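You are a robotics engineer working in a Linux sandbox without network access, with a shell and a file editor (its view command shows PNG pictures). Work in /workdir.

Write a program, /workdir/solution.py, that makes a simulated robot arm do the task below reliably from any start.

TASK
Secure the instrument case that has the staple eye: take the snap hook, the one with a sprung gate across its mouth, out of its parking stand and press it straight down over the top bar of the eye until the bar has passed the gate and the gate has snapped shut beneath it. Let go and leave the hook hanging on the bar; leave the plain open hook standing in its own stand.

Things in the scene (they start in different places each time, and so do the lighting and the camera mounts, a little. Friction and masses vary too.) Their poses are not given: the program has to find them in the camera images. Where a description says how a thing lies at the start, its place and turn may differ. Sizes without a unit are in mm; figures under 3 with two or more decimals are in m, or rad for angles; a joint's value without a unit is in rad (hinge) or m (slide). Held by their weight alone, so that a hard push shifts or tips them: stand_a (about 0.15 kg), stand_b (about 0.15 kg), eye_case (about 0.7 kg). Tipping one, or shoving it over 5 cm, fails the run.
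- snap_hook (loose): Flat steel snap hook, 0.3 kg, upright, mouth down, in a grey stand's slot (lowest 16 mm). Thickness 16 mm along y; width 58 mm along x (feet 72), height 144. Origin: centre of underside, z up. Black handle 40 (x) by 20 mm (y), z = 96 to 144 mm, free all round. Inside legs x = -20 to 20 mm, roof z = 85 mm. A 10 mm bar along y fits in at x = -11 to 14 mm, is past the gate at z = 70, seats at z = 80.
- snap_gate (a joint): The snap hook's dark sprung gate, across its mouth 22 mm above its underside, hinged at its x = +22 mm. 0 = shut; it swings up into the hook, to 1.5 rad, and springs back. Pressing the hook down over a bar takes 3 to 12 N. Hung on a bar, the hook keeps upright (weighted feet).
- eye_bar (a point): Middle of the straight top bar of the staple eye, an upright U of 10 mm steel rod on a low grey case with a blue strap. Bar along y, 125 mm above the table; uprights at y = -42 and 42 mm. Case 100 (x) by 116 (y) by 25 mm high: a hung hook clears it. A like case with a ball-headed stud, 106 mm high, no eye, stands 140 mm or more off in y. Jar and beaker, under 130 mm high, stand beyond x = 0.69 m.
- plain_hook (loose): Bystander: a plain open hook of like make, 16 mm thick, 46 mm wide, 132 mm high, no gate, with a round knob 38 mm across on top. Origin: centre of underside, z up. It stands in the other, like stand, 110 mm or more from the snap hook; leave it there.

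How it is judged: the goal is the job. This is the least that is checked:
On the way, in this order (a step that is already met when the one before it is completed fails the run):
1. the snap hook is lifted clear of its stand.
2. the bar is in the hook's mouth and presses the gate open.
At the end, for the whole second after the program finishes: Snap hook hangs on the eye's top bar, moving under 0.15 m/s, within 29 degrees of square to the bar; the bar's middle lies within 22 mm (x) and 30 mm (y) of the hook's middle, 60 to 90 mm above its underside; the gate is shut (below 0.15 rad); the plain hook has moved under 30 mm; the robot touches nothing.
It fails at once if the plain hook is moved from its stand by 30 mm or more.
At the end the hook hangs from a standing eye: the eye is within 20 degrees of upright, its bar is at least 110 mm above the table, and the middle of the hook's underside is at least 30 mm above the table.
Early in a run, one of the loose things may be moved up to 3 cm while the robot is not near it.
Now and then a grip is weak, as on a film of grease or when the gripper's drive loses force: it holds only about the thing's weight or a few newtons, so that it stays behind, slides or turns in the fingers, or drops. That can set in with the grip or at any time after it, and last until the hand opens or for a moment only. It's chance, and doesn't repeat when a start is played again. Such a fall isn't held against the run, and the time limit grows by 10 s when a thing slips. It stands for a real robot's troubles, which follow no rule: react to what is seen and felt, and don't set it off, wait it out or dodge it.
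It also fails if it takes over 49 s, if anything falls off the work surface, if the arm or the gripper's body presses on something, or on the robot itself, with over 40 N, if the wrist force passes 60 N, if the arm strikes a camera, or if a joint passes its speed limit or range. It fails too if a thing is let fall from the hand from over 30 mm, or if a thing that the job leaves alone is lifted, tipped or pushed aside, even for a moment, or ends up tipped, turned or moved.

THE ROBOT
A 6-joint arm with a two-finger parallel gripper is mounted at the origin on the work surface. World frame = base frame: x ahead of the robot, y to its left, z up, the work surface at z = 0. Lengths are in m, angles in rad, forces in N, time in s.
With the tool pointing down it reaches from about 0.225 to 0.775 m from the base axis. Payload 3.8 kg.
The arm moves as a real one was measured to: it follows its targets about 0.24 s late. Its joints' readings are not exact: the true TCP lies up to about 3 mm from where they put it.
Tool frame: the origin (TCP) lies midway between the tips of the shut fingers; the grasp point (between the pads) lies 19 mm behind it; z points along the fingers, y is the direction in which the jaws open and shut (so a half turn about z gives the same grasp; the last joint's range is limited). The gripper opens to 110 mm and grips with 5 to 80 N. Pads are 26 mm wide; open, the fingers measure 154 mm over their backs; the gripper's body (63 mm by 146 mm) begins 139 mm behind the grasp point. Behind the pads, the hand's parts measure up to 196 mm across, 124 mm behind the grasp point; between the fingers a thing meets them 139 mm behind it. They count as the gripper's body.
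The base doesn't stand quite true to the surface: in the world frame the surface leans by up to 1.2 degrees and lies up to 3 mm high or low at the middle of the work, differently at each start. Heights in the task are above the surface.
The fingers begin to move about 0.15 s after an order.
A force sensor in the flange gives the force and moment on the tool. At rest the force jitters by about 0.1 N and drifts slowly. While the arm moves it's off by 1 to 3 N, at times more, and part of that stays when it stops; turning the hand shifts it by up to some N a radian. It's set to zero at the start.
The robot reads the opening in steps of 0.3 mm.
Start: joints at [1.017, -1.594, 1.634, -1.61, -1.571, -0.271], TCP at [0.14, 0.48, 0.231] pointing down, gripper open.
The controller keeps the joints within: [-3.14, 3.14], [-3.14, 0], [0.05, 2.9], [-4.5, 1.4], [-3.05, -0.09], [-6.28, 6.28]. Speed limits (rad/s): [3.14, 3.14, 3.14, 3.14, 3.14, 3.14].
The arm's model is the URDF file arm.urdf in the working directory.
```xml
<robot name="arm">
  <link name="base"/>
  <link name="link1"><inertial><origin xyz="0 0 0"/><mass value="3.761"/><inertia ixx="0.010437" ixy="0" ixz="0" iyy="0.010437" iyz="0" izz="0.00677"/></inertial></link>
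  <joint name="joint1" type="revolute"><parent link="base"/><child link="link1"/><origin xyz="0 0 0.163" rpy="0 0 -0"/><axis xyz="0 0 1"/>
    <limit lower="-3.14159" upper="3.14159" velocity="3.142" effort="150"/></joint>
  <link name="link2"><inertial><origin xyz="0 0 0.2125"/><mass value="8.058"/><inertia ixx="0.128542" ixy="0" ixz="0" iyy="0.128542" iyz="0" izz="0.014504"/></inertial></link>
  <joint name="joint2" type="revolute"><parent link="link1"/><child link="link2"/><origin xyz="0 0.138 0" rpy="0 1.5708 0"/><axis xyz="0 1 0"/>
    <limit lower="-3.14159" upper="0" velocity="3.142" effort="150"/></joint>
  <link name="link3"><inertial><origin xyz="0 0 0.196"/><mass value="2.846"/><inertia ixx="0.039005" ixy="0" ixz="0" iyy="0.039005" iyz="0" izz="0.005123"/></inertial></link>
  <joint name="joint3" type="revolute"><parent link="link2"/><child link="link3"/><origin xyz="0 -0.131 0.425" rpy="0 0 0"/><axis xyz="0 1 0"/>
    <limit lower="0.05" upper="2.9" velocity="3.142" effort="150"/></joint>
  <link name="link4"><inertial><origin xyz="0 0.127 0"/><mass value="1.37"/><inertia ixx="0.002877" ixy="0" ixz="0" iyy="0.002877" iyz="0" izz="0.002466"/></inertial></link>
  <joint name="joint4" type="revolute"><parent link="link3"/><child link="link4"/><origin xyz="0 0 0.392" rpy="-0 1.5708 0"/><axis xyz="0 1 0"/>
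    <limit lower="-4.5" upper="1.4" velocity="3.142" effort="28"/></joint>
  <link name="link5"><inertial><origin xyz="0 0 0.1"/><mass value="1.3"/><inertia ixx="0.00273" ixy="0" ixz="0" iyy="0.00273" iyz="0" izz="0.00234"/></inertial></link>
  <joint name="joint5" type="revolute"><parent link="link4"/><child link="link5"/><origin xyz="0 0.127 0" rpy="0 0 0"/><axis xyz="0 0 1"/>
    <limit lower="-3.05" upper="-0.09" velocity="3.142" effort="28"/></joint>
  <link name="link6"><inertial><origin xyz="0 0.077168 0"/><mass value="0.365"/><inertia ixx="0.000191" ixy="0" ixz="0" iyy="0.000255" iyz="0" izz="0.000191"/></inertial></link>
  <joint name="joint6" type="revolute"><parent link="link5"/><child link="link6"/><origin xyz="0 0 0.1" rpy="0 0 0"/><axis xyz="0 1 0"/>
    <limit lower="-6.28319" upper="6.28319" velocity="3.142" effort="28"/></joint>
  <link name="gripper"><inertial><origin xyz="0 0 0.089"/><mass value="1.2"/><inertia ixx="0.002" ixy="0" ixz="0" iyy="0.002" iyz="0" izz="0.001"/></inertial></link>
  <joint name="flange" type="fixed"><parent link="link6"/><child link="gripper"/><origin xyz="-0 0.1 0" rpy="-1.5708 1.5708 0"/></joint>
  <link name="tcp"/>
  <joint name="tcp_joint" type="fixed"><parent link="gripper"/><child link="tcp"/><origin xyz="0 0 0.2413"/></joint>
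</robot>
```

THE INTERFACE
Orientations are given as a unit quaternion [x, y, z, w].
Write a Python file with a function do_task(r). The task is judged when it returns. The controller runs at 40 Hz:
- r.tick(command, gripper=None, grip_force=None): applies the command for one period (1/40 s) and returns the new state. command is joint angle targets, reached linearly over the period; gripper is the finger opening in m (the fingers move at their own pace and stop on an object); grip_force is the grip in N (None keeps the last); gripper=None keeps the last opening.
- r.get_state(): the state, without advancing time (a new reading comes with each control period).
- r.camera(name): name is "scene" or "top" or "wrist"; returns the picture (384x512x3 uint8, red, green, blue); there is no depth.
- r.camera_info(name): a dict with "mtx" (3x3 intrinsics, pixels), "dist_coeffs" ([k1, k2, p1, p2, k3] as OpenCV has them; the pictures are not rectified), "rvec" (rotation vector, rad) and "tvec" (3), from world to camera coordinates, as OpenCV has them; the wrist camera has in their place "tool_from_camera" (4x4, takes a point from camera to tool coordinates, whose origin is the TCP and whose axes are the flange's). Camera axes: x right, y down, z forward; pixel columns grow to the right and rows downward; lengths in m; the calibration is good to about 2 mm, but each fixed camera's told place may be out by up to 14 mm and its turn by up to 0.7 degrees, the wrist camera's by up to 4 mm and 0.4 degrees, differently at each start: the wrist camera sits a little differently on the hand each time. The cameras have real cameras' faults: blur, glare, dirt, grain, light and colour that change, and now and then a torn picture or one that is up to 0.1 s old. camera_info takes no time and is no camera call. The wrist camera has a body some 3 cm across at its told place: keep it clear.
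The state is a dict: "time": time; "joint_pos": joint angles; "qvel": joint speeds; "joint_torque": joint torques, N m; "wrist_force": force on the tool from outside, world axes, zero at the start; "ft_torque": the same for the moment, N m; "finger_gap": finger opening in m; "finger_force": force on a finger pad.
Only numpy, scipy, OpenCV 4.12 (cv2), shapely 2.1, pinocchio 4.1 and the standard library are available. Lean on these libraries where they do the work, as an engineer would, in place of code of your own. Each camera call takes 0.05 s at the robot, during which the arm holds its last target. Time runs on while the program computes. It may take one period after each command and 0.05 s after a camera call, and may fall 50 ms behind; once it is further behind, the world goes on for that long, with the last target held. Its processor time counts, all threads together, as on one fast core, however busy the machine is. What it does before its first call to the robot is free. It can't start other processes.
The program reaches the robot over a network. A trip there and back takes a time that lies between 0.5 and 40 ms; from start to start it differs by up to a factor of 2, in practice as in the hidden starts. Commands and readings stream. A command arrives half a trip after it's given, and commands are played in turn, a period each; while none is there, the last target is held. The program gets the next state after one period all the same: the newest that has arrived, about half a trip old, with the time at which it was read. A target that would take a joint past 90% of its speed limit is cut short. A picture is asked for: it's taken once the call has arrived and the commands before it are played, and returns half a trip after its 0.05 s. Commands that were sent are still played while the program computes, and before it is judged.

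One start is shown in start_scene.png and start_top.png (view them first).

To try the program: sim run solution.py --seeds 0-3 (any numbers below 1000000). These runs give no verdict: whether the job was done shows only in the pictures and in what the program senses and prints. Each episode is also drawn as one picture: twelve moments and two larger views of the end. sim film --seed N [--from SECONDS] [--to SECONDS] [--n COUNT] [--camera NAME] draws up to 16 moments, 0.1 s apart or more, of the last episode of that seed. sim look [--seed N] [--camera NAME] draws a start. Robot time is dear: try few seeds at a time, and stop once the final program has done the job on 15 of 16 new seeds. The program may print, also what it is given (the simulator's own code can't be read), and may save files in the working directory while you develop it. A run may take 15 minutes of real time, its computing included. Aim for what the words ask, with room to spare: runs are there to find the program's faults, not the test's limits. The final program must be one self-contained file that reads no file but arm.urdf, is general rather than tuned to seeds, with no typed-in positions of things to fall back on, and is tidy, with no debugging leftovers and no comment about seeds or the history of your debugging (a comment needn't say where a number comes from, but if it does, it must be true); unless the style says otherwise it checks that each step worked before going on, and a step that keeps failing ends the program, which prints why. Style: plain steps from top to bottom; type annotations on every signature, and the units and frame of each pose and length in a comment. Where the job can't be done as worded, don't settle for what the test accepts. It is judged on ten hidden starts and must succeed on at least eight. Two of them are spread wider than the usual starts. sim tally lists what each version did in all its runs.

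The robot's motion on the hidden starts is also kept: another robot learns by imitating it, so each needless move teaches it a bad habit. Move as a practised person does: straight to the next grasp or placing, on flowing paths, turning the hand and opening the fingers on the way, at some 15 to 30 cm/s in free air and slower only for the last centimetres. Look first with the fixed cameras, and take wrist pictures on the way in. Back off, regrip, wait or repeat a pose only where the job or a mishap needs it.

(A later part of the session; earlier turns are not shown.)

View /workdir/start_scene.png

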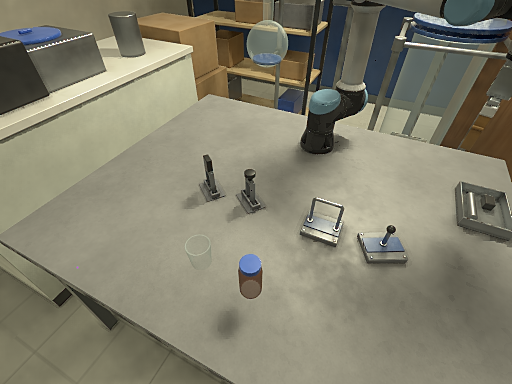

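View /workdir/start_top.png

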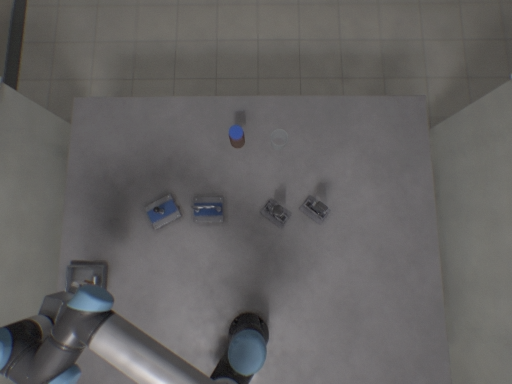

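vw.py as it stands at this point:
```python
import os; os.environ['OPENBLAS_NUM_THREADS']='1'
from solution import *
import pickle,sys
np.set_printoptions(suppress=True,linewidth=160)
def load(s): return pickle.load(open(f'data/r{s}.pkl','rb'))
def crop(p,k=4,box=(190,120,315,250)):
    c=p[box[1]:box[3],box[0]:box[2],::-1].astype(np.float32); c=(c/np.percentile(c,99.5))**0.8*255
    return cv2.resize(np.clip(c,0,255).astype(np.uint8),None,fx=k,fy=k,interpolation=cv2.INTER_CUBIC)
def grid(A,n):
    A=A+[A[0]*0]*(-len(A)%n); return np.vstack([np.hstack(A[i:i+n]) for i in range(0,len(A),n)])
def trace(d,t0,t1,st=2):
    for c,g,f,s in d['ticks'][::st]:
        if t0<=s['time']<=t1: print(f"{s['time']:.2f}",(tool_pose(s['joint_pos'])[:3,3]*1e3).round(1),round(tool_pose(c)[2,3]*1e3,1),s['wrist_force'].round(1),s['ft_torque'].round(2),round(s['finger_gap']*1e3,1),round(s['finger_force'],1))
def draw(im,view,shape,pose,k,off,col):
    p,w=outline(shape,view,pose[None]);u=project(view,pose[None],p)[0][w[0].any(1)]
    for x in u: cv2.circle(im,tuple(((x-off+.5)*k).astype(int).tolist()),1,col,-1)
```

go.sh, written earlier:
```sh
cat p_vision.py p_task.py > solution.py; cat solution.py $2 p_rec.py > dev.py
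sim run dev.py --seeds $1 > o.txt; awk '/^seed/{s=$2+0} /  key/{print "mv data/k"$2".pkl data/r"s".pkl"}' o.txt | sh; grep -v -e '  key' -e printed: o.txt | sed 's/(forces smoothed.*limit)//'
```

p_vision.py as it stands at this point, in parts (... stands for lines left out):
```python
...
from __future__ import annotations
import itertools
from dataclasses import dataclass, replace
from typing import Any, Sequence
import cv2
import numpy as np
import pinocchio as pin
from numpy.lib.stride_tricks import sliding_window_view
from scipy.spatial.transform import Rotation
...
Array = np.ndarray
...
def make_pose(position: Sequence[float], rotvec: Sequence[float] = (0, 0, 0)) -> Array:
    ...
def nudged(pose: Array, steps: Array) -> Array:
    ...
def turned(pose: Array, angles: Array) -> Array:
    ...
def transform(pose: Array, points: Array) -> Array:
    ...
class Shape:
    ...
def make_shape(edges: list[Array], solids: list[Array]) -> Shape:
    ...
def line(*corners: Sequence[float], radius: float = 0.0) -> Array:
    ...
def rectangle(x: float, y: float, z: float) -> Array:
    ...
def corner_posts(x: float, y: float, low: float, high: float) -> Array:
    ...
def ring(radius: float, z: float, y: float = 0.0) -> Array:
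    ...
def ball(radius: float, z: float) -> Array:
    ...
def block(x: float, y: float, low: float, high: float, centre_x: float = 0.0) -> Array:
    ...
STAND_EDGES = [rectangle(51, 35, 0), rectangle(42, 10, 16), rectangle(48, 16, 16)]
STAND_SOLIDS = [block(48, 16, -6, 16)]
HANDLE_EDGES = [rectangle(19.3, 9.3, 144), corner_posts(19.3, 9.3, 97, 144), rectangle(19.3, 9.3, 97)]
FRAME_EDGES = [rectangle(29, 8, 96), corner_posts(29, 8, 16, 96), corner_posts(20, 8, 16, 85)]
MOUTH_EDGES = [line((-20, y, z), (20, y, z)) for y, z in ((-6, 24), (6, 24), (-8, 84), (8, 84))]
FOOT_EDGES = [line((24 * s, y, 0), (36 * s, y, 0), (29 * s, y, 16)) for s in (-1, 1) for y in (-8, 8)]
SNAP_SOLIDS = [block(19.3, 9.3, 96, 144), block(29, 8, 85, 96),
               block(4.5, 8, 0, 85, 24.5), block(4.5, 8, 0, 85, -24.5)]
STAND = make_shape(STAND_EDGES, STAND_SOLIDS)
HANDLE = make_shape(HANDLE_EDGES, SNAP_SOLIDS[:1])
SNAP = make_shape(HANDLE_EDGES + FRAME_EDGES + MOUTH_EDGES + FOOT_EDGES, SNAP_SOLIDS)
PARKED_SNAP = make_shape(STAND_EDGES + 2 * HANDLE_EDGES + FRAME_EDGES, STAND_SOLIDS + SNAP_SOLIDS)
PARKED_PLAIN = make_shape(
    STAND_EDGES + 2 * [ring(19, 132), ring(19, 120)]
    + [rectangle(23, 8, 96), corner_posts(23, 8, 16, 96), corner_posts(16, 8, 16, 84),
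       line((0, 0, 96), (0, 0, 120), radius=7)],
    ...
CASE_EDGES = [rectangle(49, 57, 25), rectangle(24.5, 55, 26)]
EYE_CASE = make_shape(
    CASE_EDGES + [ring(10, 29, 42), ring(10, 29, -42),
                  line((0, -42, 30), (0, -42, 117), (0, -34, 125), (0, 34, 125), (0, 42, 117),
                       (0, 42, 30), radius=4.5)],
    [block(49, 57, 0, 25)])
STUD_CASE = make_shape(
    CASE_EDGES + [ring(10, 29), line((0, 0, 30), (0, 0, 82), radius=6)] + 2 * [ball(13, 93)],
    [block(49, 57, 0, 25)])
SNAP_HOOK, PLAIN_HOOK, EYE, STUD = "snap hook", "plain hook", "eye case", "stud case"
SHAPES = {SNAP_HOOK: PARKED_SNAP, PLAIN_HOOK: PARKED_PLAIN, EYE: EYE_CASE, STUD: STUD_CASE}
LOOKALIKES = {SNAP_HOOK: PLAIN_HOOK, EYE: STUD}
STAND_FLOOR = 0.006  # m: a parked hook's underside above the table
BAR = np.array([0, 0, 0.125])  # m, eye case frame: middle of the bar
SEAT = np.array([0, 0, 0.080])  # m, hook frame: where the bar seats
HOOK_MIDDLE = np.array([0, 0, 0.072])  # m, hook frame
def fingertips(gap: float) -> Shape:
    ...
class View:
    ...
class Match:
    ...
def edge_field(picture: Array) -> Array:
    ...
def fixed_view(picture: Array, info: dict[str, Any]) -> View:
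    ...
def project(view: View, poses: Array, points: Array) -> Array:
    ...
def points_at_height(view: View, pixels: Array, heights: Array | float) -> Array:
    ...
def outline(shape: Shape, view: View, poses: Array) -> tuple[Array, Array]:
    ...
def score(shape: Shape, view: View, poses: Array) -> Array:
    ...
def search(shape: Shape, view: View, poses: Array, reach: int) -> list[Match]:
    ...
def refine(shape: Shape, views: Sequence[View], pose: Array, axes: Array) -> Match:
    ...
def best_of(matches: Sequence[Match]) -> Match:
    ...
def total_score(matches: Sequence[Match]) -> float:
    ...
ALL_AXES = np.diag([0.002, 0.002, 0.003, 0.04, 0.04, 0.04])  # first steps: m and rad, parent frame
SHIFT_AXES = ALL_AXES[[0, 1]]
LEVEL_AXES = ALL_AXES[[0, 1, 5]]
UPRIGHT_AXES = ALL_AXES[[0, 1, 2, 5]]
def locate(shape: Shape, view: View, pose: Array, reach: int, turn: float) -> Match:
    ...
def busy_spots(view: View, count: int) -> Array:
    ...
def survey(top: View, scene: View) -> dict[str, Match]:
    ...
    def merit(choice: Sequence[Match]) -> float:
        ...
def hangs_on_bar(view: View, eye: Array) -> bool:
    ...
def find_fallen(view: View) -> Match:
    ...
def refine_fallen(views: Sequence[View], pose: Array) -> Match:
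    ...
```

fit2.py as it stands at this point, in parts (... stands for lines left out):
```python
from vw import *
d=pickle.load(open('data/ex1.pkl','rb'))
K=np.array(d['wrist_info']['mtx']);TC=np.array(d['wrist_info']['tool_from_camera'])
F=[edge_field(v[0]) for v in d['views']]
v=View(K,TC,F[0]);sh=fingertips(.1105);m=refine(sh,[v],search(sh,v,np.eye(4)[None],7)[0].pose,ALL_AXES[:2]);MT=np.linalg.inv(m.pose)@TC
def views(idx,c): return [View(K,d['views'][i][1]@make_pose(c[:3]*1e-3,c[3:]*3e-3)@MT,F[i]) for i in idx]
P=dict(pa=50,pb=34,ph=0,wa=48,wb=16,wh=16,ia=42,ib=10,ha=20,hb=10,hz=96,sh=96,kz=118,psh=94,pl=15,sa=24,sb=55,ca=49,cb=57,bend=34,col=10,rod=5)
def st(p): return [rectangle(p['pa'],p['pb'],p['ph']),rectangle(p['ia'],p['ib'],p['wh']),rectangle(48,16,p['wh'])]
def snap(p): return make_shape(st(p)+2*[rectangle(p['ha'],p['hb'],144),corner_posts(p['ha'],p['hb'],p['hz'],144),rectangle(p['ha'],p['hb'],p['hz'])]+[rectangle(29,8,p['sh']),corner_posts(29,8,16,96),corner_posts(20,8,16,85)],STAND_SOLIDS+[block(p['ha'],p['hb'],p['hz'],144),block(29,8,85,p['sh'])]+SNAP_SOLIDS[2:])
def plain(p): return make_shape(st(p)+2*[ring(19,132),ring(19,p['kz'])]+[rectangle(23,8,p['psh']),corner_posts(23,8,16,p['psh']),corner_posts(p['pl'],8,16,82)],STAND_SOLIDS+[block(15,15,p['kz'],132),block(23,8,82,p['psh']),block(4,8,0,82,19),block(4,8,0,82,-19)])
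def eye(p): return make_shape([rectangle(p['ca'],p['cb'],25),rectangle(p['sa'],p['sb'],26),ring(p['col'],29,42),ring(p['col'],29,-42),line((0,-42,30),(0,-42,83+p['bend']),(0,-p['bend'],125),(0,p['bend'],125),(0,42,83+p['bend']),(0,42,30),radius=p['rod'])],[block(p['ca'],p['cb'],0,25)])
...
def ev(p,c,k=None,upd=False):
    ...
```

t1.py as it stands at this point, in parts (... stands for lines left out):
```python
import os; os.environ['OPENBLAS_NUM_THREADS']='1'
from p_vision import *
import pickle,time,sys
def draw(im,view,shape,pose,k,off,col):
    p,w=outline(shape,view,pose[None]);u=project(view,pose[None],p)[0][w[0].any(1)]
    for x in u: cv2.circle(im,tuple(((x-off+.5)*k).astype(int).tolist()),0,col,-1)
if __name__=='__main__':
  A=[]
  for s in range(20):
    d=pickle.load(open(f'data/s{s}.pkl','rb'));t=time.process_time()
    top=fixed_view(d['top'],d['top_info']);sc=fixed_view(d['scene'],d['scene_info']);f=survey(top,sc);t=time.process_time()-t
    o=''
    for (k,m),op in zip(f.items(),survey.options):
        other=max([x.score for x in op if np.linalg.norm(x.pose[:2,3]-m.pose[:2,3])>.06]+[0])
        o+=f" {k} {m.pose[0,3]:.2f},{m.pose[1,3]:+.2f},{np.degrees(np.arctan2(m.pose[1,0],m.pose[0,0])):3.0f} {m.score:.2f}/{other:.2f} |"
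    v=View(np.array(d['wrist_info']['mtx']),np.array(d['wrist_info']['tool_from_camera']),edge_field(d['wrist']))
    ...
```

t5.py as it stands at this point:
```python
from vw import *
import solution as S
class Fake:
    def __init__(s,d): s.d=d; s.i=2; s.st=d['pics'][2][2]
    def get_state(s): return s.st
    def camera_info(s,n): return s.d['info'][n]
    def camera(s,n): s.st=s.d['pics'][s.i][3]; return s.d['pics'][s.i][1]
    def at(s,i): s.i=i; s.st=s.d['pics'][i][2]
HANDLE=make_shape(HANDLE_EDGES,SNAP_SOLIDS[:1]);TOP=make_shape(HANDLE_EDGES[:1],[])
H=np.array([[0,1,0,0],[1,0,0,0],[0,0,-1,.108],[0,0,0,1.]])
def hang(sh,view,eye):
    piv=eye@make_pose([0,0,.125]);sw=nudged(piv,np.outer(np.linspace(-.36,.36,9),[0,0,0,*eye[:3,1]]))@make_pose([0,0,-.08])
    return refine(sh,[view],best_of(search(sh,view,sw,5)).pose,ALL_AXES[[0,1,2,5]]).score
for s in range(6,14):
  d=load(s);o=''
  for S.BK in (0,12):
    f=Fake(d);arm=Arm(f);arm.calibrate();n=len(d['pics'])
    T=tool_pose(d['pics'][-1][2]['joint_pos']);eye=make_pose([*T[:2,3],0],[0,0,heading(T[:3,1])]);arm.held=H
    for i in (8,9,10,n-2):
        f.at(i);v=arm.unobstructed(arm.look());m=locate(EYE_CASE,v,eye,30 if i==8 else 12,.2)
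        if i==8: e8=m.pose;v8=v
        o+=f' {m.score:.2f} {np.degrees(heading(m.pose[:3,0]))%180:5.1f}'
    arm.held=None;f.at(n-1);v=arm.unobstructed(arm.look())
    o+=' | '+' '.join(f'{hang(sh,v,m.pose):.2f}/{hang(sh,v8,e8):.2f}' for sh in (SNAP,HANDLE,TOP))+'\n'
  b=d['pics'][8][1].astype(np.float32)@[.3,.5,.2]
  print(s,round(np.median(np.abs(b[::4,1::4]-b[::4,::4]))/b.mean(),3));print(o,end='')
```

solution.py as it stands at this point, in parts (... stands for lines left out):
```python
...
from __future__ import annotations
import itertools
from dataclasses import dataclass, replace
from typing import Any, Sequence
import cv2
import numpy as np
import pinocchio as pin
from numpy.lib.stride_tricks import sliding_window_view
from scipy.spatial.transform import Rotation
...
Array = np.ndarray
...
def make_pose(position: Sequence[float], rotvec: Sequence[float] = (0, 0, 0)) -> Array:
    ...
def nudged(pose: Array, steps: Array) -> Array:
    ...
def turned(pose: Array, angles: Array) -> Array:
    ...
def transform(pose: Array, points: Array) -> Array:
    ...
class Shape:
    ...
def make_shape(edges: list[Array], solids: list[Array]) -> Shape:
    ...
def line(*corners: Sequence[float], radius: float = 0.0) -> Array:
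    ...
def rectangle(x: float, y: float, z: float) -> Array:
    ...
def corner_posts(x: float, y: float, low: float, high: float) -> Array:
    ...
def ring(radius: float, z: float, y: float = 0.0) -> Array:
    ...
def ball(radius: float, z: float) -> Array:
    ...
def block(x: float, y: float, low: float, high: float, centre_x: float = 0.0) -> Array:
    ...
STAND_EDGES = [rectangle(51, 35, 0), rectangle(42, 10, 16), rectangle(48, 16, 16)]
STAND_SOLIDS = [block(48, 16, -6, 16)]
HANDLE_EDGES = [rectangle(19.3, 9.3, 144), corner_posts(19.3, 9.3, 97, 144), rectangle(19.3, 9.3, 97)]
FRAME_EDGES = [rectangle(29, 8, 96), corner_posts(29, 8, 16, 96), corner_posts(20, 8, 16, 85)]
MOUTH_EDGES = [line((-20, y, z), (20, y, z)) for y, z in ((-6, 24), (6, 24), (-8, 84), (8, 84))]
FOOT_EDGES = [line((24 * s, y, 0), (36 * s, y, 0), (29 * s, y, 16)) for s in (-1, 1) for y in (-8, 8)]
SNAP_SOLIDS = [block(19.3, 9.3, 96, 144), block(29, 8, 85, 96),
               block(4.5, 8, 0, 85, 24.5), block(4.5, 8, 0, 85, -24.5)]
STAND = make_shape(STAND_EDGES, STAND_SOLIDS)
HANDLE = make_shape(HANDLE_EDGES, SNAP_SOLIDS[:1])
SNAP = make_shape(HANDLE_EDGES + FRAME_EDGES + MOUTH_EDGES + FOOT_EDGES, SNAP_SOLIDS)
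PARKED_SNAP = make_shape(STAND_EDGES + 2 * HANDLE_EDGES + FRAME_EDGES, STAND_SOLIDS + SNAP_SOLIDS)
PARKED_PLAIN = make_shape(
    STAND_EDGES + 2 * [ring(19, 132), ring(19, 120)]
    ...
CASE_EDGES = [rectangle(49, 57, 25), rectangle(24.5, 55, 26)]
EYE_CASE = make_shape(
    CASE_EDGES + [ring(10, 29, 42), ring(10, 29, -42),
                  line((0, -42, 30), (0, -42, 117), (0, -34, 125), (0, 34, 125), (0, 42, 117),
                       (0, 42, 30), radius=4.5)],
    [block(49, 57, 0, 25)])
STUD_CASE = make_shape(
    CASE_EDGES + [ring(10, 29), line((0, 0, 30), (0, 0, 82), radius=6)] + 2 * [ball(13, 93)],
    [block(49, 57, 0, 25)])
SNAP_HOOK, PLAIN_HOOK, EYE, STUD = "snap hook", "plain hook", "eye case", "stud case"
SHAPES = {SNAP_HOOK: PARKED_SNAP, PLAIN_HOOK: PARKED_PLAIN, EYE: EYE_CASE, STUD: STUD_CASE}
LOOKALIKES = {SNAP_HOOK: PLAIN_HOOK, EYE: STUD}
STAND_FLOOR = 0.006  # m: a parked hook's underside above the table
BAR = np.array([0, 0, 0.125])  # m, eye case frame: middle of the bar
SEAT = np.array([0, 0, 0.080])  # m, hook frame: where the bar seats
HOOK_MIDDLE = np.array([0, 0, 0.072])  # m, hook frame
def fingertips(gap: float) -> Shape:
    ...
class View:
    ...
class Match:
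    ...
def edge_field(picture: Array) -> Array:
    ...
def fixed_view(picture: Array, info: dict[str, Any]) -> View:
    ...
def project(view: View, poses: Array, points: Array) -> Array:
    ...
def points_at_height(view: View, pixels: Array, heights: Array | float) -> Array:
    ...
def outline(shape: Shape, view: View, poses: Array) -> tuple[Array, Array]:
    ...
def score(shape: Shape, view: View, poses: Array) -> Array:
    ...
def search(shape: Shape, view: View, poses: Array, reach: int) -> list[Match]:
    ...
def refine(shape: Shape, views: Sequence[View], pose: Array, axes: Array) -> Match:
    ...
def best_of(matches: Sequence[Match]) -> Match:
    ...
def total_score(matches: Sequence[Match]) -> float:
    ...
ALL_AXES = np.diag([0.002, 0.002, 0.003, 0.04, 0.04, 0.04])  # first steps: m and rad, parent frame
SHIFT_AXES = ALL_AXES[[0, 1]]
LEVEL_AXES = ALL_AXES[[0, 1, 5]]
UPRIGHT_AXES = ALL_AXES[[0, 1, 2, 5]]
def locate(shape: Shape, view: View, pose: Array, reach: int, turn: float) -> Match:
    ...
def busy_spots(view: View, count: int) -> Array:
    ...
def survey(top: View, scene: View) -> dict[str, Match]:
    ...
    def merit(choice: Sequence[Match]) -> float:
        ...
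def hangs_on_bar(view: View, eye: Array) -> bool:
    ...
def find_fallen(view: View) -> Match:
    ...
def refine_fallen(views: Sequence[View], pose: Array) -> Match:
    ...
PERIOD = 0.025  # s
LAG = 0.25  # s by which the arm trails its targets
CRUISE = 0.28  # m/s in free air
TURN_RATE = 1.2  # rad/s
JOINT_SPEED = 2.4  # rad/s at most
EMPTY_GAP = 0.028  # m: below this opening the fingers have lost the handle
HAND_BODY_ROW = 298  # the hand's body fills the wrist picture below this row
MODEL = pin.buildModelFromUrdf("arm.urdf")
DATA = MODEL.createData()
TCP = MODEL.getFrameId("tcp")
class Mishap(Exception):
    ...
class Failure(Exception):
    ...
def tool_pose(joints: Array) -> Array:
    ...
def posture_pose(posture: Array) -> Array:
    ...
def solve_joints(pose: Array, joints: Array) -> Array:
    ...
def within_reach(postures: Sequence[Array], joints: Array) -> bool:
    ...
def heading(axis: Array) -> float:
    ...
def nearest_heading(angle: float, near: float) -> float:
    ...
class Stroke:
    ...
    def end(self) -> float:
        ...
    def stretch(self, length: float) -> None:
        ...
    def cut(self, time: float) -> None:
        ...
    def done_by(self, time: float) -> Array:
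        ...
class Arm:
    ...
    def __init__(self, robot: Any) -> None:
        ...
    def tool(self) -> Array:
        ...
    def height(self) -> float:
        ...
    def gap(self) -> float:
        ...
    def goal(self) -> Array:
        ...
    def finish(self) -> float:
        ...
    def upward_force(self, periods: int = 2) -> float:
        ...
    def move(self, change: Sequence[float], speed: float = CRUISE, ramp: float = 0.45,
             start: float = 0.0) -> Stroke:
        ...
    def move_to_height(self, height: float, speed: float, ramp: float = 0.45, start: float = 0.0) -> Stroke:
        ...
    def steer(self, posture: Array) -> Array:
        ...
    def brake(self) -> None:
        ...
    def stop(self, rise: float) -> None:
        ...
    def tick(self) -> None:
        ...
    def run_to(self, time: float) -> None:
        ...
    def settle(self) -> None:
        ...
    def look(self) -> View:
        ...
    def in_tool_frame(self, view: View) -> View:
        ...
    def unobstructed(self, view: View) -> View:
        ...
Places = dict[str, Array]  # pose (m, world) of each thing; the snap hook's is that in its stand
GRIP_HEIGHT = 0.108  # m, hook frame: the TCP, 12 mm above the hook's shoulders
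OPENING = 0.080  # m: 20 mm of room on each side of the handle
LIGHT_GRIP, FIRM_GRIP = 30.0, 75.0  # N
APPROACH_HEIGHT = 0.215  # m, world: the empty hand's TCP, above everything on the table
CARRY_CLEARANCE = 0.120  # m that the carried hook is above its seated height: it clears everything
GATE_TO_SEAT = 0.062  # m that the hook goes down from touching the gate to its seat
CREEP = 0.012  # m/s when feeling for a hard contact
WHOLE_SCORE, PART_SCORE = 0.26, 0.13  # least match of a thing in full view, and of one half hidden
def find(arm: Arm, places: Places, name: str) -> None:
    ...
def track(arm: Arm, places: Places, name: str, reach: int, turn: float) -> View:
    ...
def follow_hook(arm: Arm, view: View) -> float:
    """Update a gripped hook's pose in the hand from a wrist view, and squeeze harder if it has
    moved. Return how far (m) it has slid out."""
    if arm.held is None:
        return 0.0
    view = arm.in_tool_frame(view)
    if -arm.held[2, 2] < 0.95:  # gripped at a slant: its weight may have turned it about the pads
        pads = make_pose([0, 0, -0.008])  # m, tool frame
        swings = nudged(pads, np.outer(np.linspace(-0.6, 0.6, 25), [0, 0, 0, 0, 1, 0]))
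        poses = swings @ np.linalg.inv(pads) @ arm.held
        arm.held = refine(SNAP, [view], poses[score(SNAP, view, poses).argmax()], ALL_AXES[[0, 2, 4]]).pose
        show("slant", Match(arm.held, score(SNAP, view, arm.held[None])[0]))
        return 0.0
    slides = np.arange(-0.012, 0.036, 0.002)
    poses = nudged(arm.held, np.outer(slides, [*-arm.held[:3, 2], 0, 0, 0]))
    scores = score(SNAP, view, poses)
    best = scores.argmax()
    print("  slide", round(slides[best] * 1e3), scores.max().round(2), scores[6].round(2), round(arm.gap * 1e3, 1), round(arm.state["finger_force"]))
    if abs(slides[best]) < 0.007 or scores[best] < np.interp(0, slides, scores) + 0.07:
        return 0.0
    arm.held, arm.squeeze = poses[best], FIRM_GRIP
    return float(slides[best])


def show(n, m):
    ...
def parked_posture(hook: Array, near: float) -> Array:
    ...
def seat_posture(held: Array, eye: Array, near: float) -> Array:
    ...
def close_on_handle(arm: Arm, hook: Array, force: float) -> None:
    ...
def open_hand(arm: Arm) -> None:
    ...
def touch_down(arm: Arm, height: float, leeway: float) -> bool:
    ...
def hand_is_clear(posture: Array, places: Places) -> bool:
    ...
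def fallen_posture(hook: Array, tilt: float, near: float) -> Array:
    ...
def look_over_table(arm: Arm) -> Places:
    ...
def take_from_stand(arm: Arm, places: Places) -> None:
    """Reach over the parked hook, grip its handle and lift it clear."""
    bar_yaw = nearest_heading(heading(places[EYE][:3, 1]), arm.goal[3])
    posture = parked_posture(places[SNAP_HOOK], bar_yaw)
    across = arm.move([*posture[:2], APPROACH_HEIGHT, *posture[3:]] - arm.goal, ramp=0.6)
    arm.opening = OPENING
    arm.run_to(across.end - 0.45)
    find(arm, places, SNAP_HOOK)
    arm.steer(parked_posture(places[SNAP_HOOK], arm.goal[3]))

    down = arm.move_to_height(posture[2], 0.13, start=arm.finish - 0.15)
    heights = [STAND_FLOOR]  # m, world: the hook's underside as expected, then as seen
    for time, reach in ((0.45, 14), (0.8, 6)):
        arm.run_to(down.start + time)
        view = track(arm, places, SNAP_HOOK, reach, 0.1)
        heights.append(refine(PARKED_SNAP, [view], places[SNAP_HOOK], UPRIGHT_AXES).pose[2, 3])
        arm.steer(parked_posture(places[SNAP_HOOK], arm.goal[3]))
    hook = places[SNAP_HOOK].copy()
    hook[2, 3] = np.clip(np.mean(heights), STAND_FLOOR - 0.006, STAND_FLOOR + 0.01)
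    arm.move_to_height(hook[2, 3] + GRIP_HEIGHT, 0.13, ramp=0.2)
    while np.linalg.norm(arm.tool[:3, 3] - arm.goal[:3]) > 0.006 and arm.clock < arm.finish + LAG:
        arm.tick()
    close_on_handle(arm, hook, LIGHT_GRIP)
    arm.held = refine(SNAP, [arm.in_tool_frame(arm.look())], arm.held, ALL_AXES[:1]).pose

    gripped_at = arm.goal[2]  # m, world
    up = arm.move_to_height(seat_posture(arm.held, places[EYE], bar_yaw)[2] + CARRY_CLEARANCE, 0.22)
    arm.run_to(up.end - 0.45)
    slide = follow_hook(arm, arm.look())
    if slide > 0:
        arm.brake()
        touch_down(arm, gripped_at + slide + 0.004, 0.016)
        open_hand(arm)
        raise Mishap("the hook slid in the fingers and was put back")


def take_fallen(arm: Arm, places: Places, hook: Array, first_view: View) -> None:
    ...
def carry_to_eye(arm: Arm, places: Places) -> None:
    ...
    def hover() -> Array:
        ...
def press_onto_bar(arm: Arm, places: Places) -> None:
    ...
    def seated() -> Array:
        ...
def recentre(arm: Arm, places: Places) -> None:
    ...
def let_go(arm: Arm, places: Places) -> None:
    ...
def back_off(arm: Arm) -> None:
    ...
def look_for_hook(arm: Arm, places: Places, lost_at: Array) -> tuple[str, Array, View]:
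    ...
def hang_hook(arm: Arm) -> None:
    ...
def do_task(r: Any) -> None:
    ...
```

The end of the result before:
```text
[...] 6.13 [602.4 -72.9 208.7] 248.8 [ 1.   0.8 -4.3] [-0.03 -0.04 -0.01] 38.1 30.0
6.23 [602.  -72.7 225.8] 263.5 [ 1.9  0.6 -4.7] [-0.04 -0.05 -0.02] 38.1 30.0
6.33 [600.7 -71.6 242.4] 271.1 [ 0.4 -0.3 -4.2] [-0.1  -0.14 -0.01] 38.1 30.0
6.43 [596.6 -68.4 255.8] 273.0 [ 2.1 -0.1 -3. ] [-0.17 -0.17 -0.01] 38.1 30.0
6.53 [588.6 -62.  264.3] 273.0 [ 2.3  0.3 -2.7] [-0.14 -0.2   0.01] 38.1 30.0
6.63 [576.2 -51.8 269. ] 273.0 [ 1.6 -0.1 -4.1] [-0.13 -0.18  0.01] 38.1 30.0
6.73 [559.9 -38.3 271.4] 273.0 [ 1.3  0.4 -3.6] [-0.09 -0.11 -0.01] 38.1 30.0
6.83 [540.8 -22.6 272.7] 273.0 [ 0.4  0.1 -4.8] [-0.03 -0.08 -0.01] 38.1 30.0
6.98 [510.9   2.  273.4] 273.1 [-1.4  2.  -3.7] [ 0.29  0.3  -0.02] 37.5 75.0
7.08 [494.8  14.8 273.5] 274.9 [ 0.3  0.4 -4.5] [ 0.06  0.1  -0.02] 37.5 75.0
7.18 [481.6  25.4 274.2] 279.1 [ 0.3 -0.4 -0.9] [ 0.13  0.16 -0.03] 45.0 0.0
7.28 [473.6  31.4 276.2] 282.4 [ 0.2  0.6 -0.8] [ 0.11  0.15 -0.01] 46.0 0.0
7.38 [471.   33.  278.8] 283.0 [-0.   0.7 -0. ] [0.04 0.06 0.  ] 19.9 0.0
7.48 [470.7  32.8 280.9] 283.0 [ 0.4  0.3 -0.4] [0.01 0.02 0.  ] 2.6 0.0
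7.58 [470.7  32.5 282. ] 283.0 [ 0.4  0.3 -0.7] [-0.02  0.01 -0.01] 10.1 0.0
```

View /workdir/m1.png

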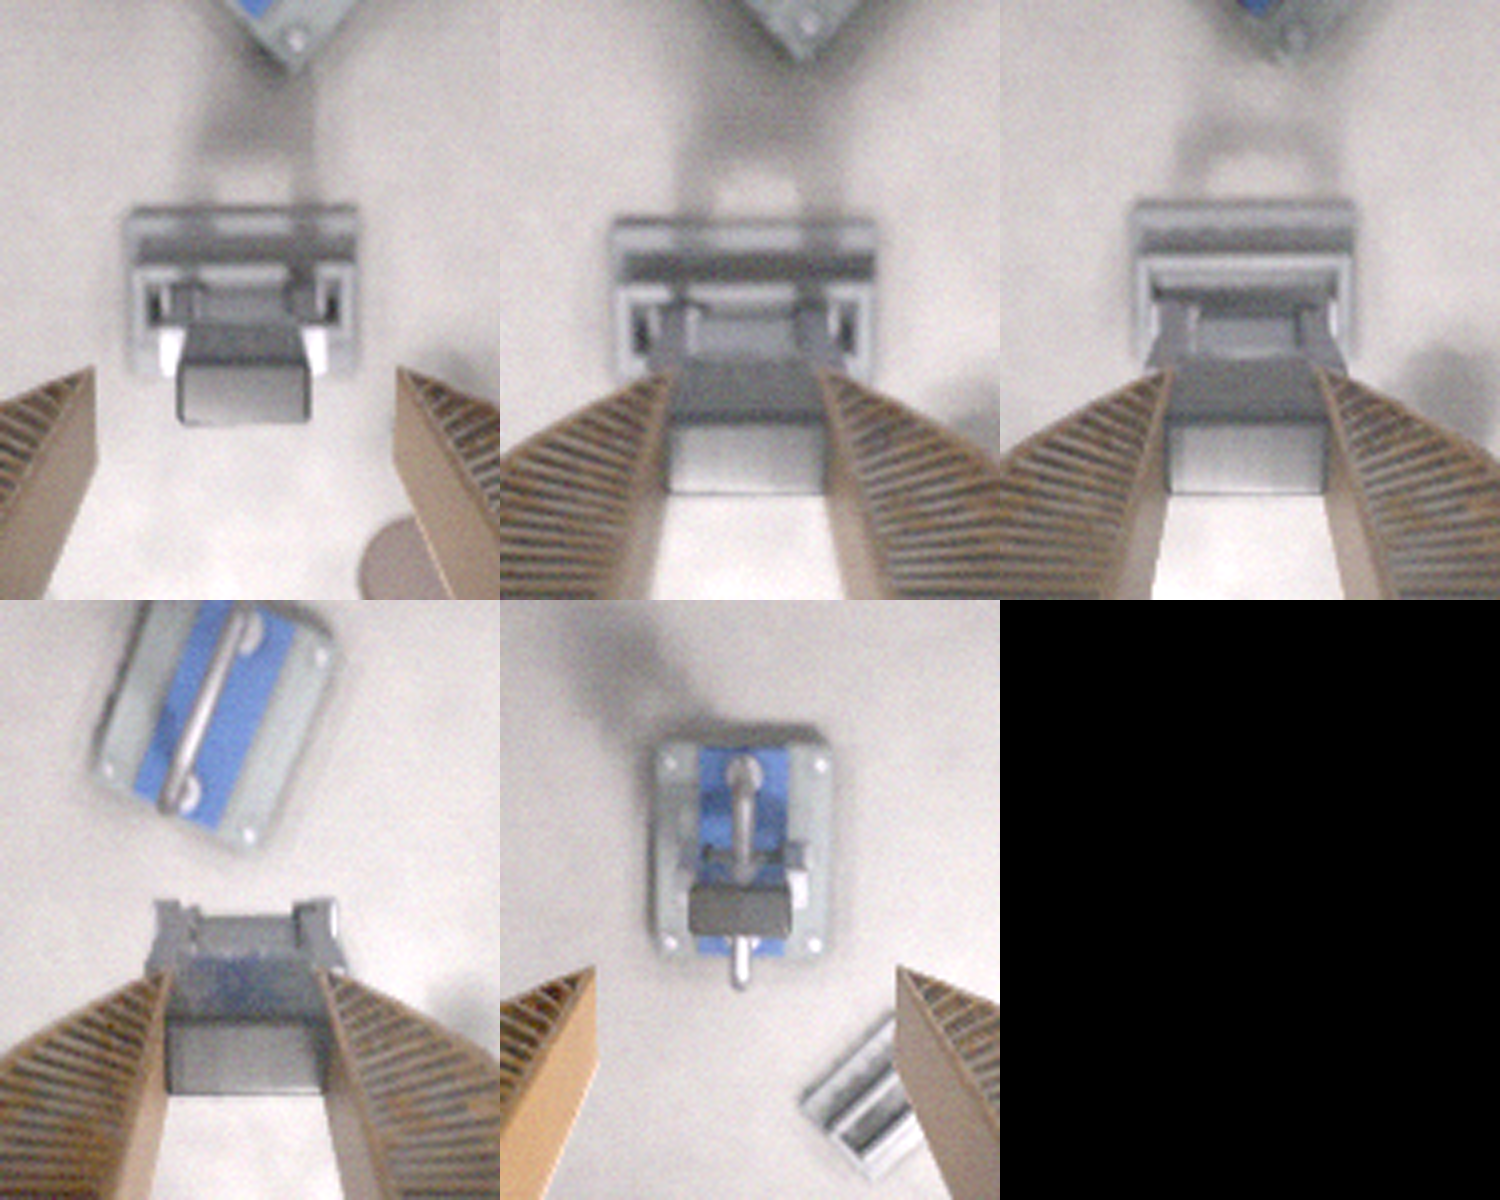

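```bash
cd /workdir; cat > t6.py <<'E'
from vw import *
TOP=make_shape(HANDLE_EDGES[:1],[])
H=np.array([[0,1,0,0],[1,0,0,0],[0,0,-1,.108],[0,0,0,1.]])
for s in range(2,15):
    d=load(s);K=np.array(d['info']['wrist']['mtx']);TC=np.array(d['info']['wrist']['tool_from_camera'])
    W=[p for p in d['pics'] if p[0]=='wrist']
    v=View(K,TC,edge_field(W[0][1]));sh=fingertips(.1105);MT=np.linalg.inv(refine(sh,[v],search(sh,v,np.eye(4)[None],7)[0].pose,ALL_AXES[:2]).pose)@TC
    V=[View(K,MT,edge_field(p[1])) for p in W if p[2]['finger_force']>10]
    xs=np.arange(-.009,.0091,.0005);P=nudged(H,np.outer(xs,[1,0,0,0,0,0]));sc=score(TOP,V[0],P);h=P[sc.argmax()]
    o=f'{s} x {h[0,3]*1e3:.1f} {sc.max():.2f} |'
    for v in V[1:]:
        sl=np.arange(-.012,.036,.002);sc=score(TOP,v,nudged(h,np.outer(sl,[0,0,1,0,0,0])));o+=f' {sl[sc.argmax()]*1e3:.0f} ({sc.max():.2f},{sc[6]:.2f},{sc[11:].max():.2f})'
    print(o)
E
python t6.py
```

```text
2 x 0.0 0.46 | 0 (0.47,0.47,0.17) 0 (0.47,0.47,0.17) 0 (0.48,0.48,0.16) 0 (0.48,0.48,0.17)
3 x 1.5 0.74 | 0 (0.78,0.78,0.23) 0 (0.72,0.72,0.24) 0 (0.69,0.69,0.19) 0 (0.69,0.69,0.19)
4 x 0.5 0.62 | 0 (0.68,0.68,0.21) 0 (0.72,0.72,0.18) 0 (0.72,0.72,0.19) 0 (0.72,0.72,0.18)
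5 x 0.0 0.54 | 0 (0.61,0.61,0.23) 0 (0.59,0.59,0.21) 0 (0.54,0.54,0.19) 0 (0.54,0.54,0.23)
6 x -0.5 0.55 | 0 (0.66,0.66,0.13) -2 (0.58,0.58,0.32) -2 (0.63,0.59,0.22) 0 (0.64,0.64,0.26) 0 (0.60,0.60,0.20)
7 x -1.0 0.68 | 0 (0.75,0.75,0.27) 0 (0.67,0.67,0.22) 0 (0.73,0.73,0.18) 0 (0.71,0.71,0.21) 0 (0.69,0.69,0.18)
8 x -0.5 0.67 | 0 (0.71,0.71,0.26) 0 (0.70,0.70,0.24) 0 (0.68,0.68,0.25) 0 (0.69,0.69,0.24) 0 (0.67,0.67,0.23)
9 x 0.5 0.53 | 0 (0.58,0.58,0.14) 0 (0.62,0.62,0.12) 0 (0.62,0.62,0.16) 0 (0.62,0.62,0.19) 2 (0.59,0.47,0.17)
10 x 0.0 0.56 | 0 (0.61,0.61,0.18) 0 (0.50,0.50,0.12) 2 (0.57,0.55,0.17) 2 (0.53,0.51,0.15) 2 (0.58,0.58,0.20) 2 (0.54,0.52,0.15)
11 x -0.5 0.66 | 0 (0.72,0.72,0.28) 0 (0.71,0.71,0.30) 0 (0.70,0.70,0.17) 0 (0.74,0.74,0.22) 0 (0.73,0.73,0.16)
12 x -1.5 0.59 | 0 (0.66,0.66,0.19) 0 (0.72,0.72,0.21) 0 (0.73,0.73,0.24) 0 (0.73,0.73,0.22) 0 (0.70,0.70,0.14)
13 x -1.0 0.59 | 0 (0.66,0.66,0.24) -2 (0.65,0.59,0.25) -2 (0.65,0.54,0.19) -2 (0.65,0.54,0.19) -2 (0.62,0.54,0.18)
14 x -1.5 0.38 | 0 (0.46,0.46,0.24) 2 (0.55,0.52,0.22)
```

```bash
cd /workdir; python - <<'E'
s=open('p_vision.py').read()
s=s.replace("HANDLE = make_shape","HANDLE_TOP = make_shape(HANDLE_EDGES[:1], [])\nHANDLE = make_shape",1)
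open('p_vision.py','w').write(s)
s=open('p_task.py').read()
s=s.replace("    scores = score(SNAP, view, poses)\n    best","    scores = score(HANDLE_TOP, view, poses)\n    best")
s=s.replace("< 0.007 or scores[best] < np.interp(0, slides, scores) + 0.07","< 0.005 or scores[best] < np.interp(0, slides, scores) + 0.15")
s=s.replace('''    arm.held = refine(SNAP, [arm.in_tool_frame(arm.look())], arm.held, ALL_AXES[:1]).pose
''','''    holds = nudged(arm.held, np.outer(np.linspace(-0.007, 0.007, 29), [1, 0, 0, 0, 0, 0]))
    arm.held = holds[score(HANDLE_TOP, arm.in_tool_frame(arm.look()), holds).argmax()]
''')
open('p_task.py','w').write(s)
E
sh go.sh 9-10 inj_drop.py | grep -v -e '^    plain' -e '^    stud'
```

```text
seed 9: ran (10.97 s, 0.33 s of it while the program computed)
  peaks : {'wrist_N': 4.76, 'joint_speed': 0.41}
    snap hook [ 453.2 -162.     6. ] [48.6  0.   0. ] 0.34
    eye case [576.7 401.9   0. ] [9.7 0.  0. ] 0.38
    snap hook [ 445.7 -168.4    6. ] [48.6  0.   0. ] 0.38
    snap hook [ 446.3 -170.3    6. ] [49.1  0.   0. ] 0.47
    snap hook [ 446.3 -170.8    6. ] [48.6  0.   0. ] 0.45
      slide 0 0.53 0.53 38.1 30
    7.4 s: the hook slipped out of the fingers
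    Done: the snap hook hangs on the eye.
seed 10: ran (27.3 s, 0.48 s of it while the program computed)
  peaks : {'wrist_N': 7.12, 'joint_speed': 0.56}
    snap hook [ 600.3 -256.7    6. ] [55.4  0.   0. ] 0.41
    eye case [512.6 217.6   0. ] [8.6 0.  0. ] 0.39
    snap hook [ 598.2 -262.8    6. ] [56.  0.  0.] 0.39
    snap hook [ 599.9 -266.     6. ] [55.4  0.   0. ] 0.45
    snap hook [ 599.9 -265.5    6. ] [55.4  0.   0. ] 0.4
      slide 2 0.66 0.64 37.8 30
    7.9 s: the hook slipped out of the fingers
    parked [ 570. -219.    6.] [45.7  0.   0. ] 0.02
    handle [ 570. -219.    6.] [45.7  0.   0. ] 0.0
    fallen [556.7 -53.3  10.8] [-135.    89.4   -4. ] 0.44
    fallen2 [557.7 -53.8  12.9] [  39.6   87.7 -176.9] 0.45
    tilt 0.7853981633974483 0
    touched 0.009133075225891183 0.008280821697802454
    slant [-82.4   0.   80.9] [ 89.8 -46.7 179.9] 0.4
    eye case [522.5 193.2   0. ] [6.3 0.  0. ] 0.4
    slant [-81.9   0.   81.6] [ 89.8 -46.1 179.9] 0.4
    eye case [522.  192.7   0. ] [6.3 0.  0. ] 0.5
    slant [-81.4   0.   80.9] [ 89.8 -45.6 179.9] 0.39
    eye case [522.  192.7   0. ] [6.3 0.  0. ] 0.48
    gate at 0.3
    shoved [508.5 190.5   0. ] [6.3 0.  0. ] 0.27
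    seat at -0.1 True True
    Done: the snap hook hangs on the eye.
seed 9 drawn, picture: /workdir/pics/film_41_9.png
seed 10 drawn, picture: /workdir/pics/film_41_10.png
2 run
```

View /workdir/pics/film_41_9.png

View /workdir/pics/film_41_10.png

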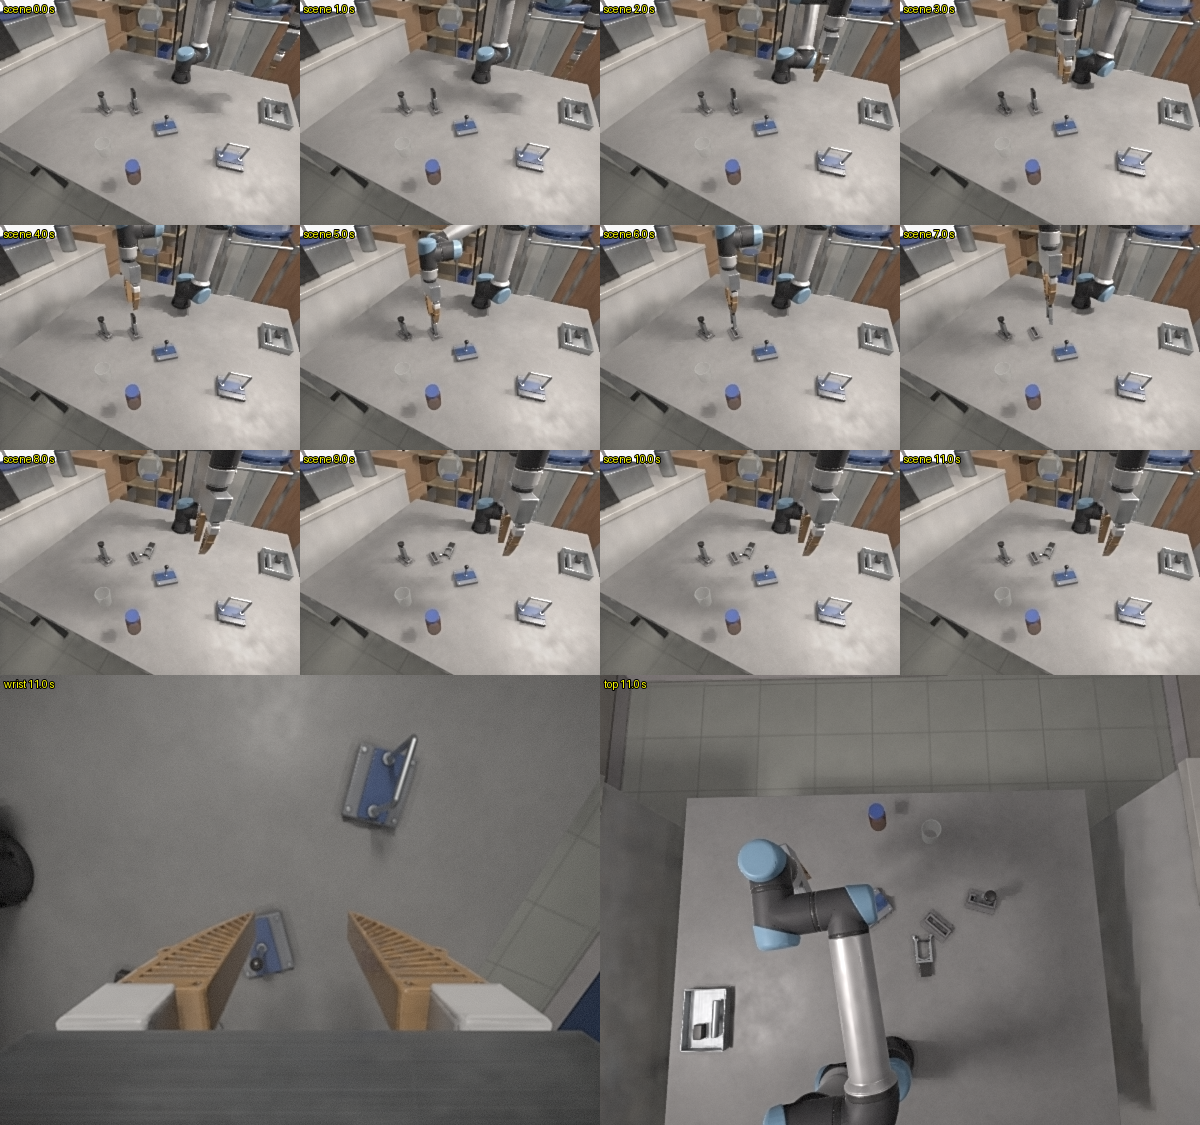

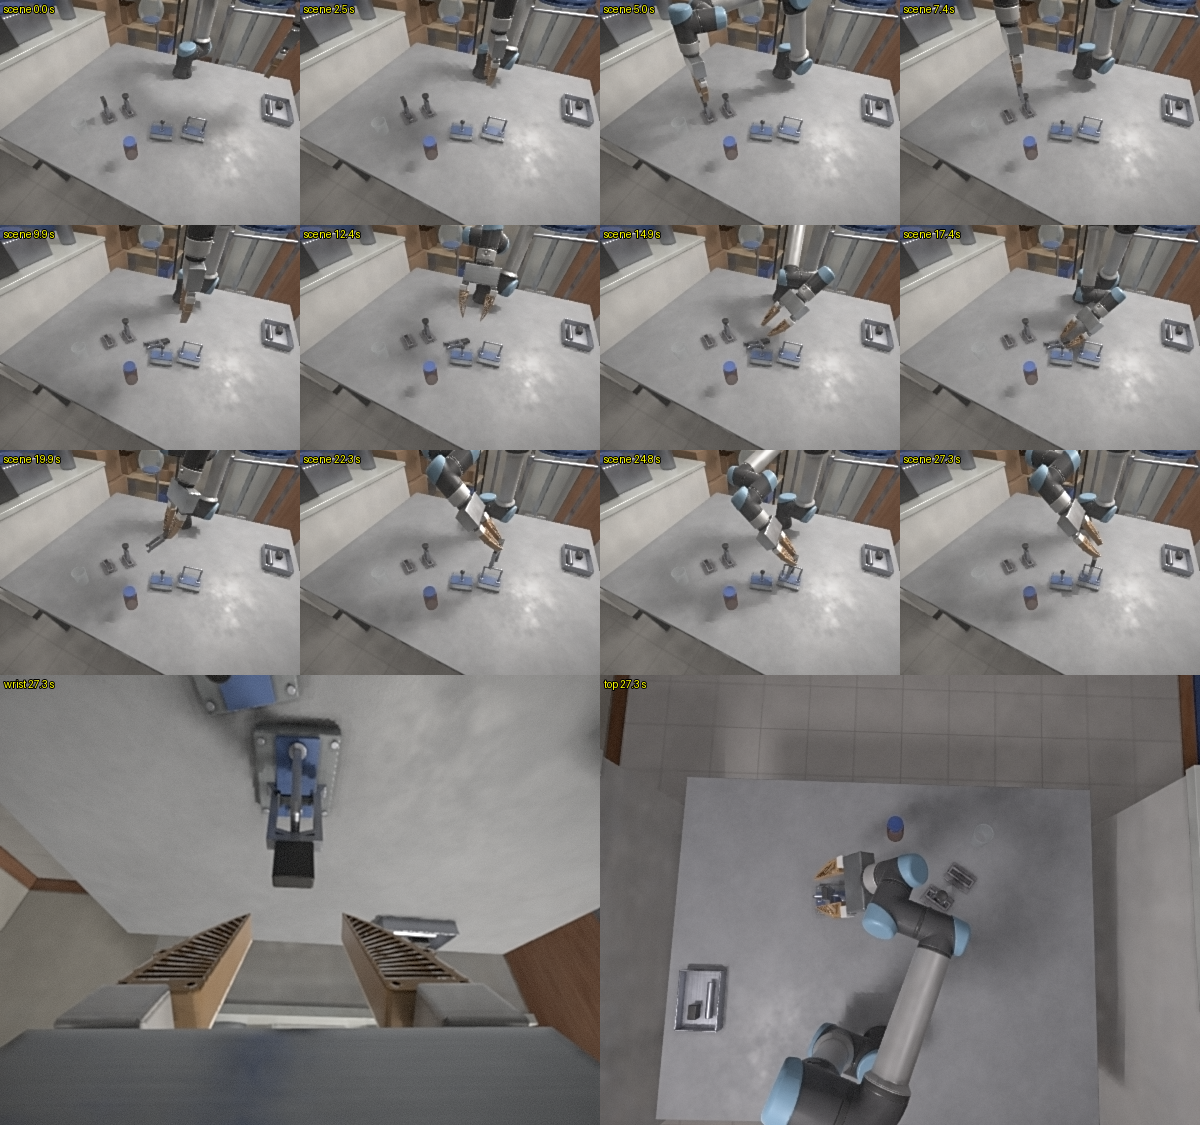

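```bash
cd /workdir; cat > t7.py <<'E'
from vw import *
from t5 import Fake
E
sed -i 's/^for s in range(6,14):/for s in range(6,14) if __name__=="__main__" else []:/' t5.py
cat >> t7.py <<'E'
def hs(view,eye):
    swings = np.outer(np.linspace(-0.36, 0.36, 9), [0, 0, 0, *eye[:3, 1]])
    poses = nudged(eye @ make_pose(BAR), swings) @ make_pose(-SEAT)
    m = refine(HANDLE, [view], best_of(search(HANDLE, view, poses, 10)).pose, UPRIGHT_AXES)
    return '%.2f %.2f %.2f'%(m.score,score(HANDLE_TOP,view,m.pose[None])[0],score(SNAP,view,m.pose[None])[0])
for s in (2,3,4,5,6,7,8,9,10,11,12,13,14):
    d=load(s);f=Fake(d);f.i=[i for i,p in enumerate(d['pics']) if p[0]=='wrist'][0];f.st=d['pics'][f.i][2];arm=Arm(f)
    W=[i for i,p in enumerate(d['pics']) if p[0]=='wrist']
    f.at(W[-1]);v=arm.unobstructed(arm.look());T=arm.tool
    eye=make_pose([*T[:2,3],0],[0,0,heading(T[:3,1])]) if s!=9 else make_pose([.577,.402,0],[0,0,.17])
    o=f'{s} hang {hs(v,eye)} fallen'
    for i in W[1:3]+W[-1:]:
        f.at(i);o+=' %.2f'%find_fallen(arm.unobstructed(arm.look())).score
    print(o)
d=pickle.load(open('data/ex1.pkl','rb'));K=np.array(d['wrist_info']['mtx']);TC=np.array(d['wrist_info']['tool_from_camera'])
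for i in (1,2,3): print('no hook',hs(View(K,d['views'][i][1]@TC,edge_field(d['views'][i][0])),make_pose([.586,.314,0],[0,0,np.radians(26)])))
d=load(10);f=Fake(d);f.i=0;arm=Arm(f);A=[]
for i in (7,8,9):
    f.at(i);v=arm.unobstructed(arm.look());im=crop(d['pics'][i][1],3,(156,30,356,280))
    if i<9: m=refine_fallen([v],find_fallen(v).pose);draw(im,v,SNAP,m.pose,3,np.array([156,30]),(0,0,255));print(m.score)
    A.append(im)
cv2.imwrite('m1.png',grid(A,3))
E
python t7.py
```

View /workdir/m1.png

```text
2 hang 0.33 0.47 0.16 fallen 0.26 0.28 0.28
3 hang 0.49 0.65 0.30 fallen 0.29 0.30 0.30
4 hang 0.53 0.73 0.34 fallen 0.27 0.24 0.28
5 hang 0.48 0.58 0.27 fallen 0.29 0.28 0.32
6 hang 0.41 0.57 0.19 fallen 0.23 0.23 0.20
7 hang 0.55 0.72 0.30 fallen 0.25 0.28 0.32
8 hang 0.54 0.59 0.31 fallen 0.28 0.22 0.27
9 hang 0.29 0.26 0.11 fallen 0.27 0.26 0.29
10 hang 0.76 0.77 0.49 fallen 0.29 0.26 0.29
11 hang 0.58 0.70 0.38 fallen 0.28 0.30 0.24
12 hang 0.55 0.63 0.27 fallen 0.28 0.27 0.27
13 hang 0.52 0.61 0.32 fallen 0.30 0.28 0.26
14 hang 0.41 0.54 0.19 fallen 0.31 0.28 0.26
no hook 0.24 0.25 0.08
no hook 0.17 0.35 -0.03
no hook 0.10 0.01 -0.06
0.266360878944397
0.42817801237106323
```

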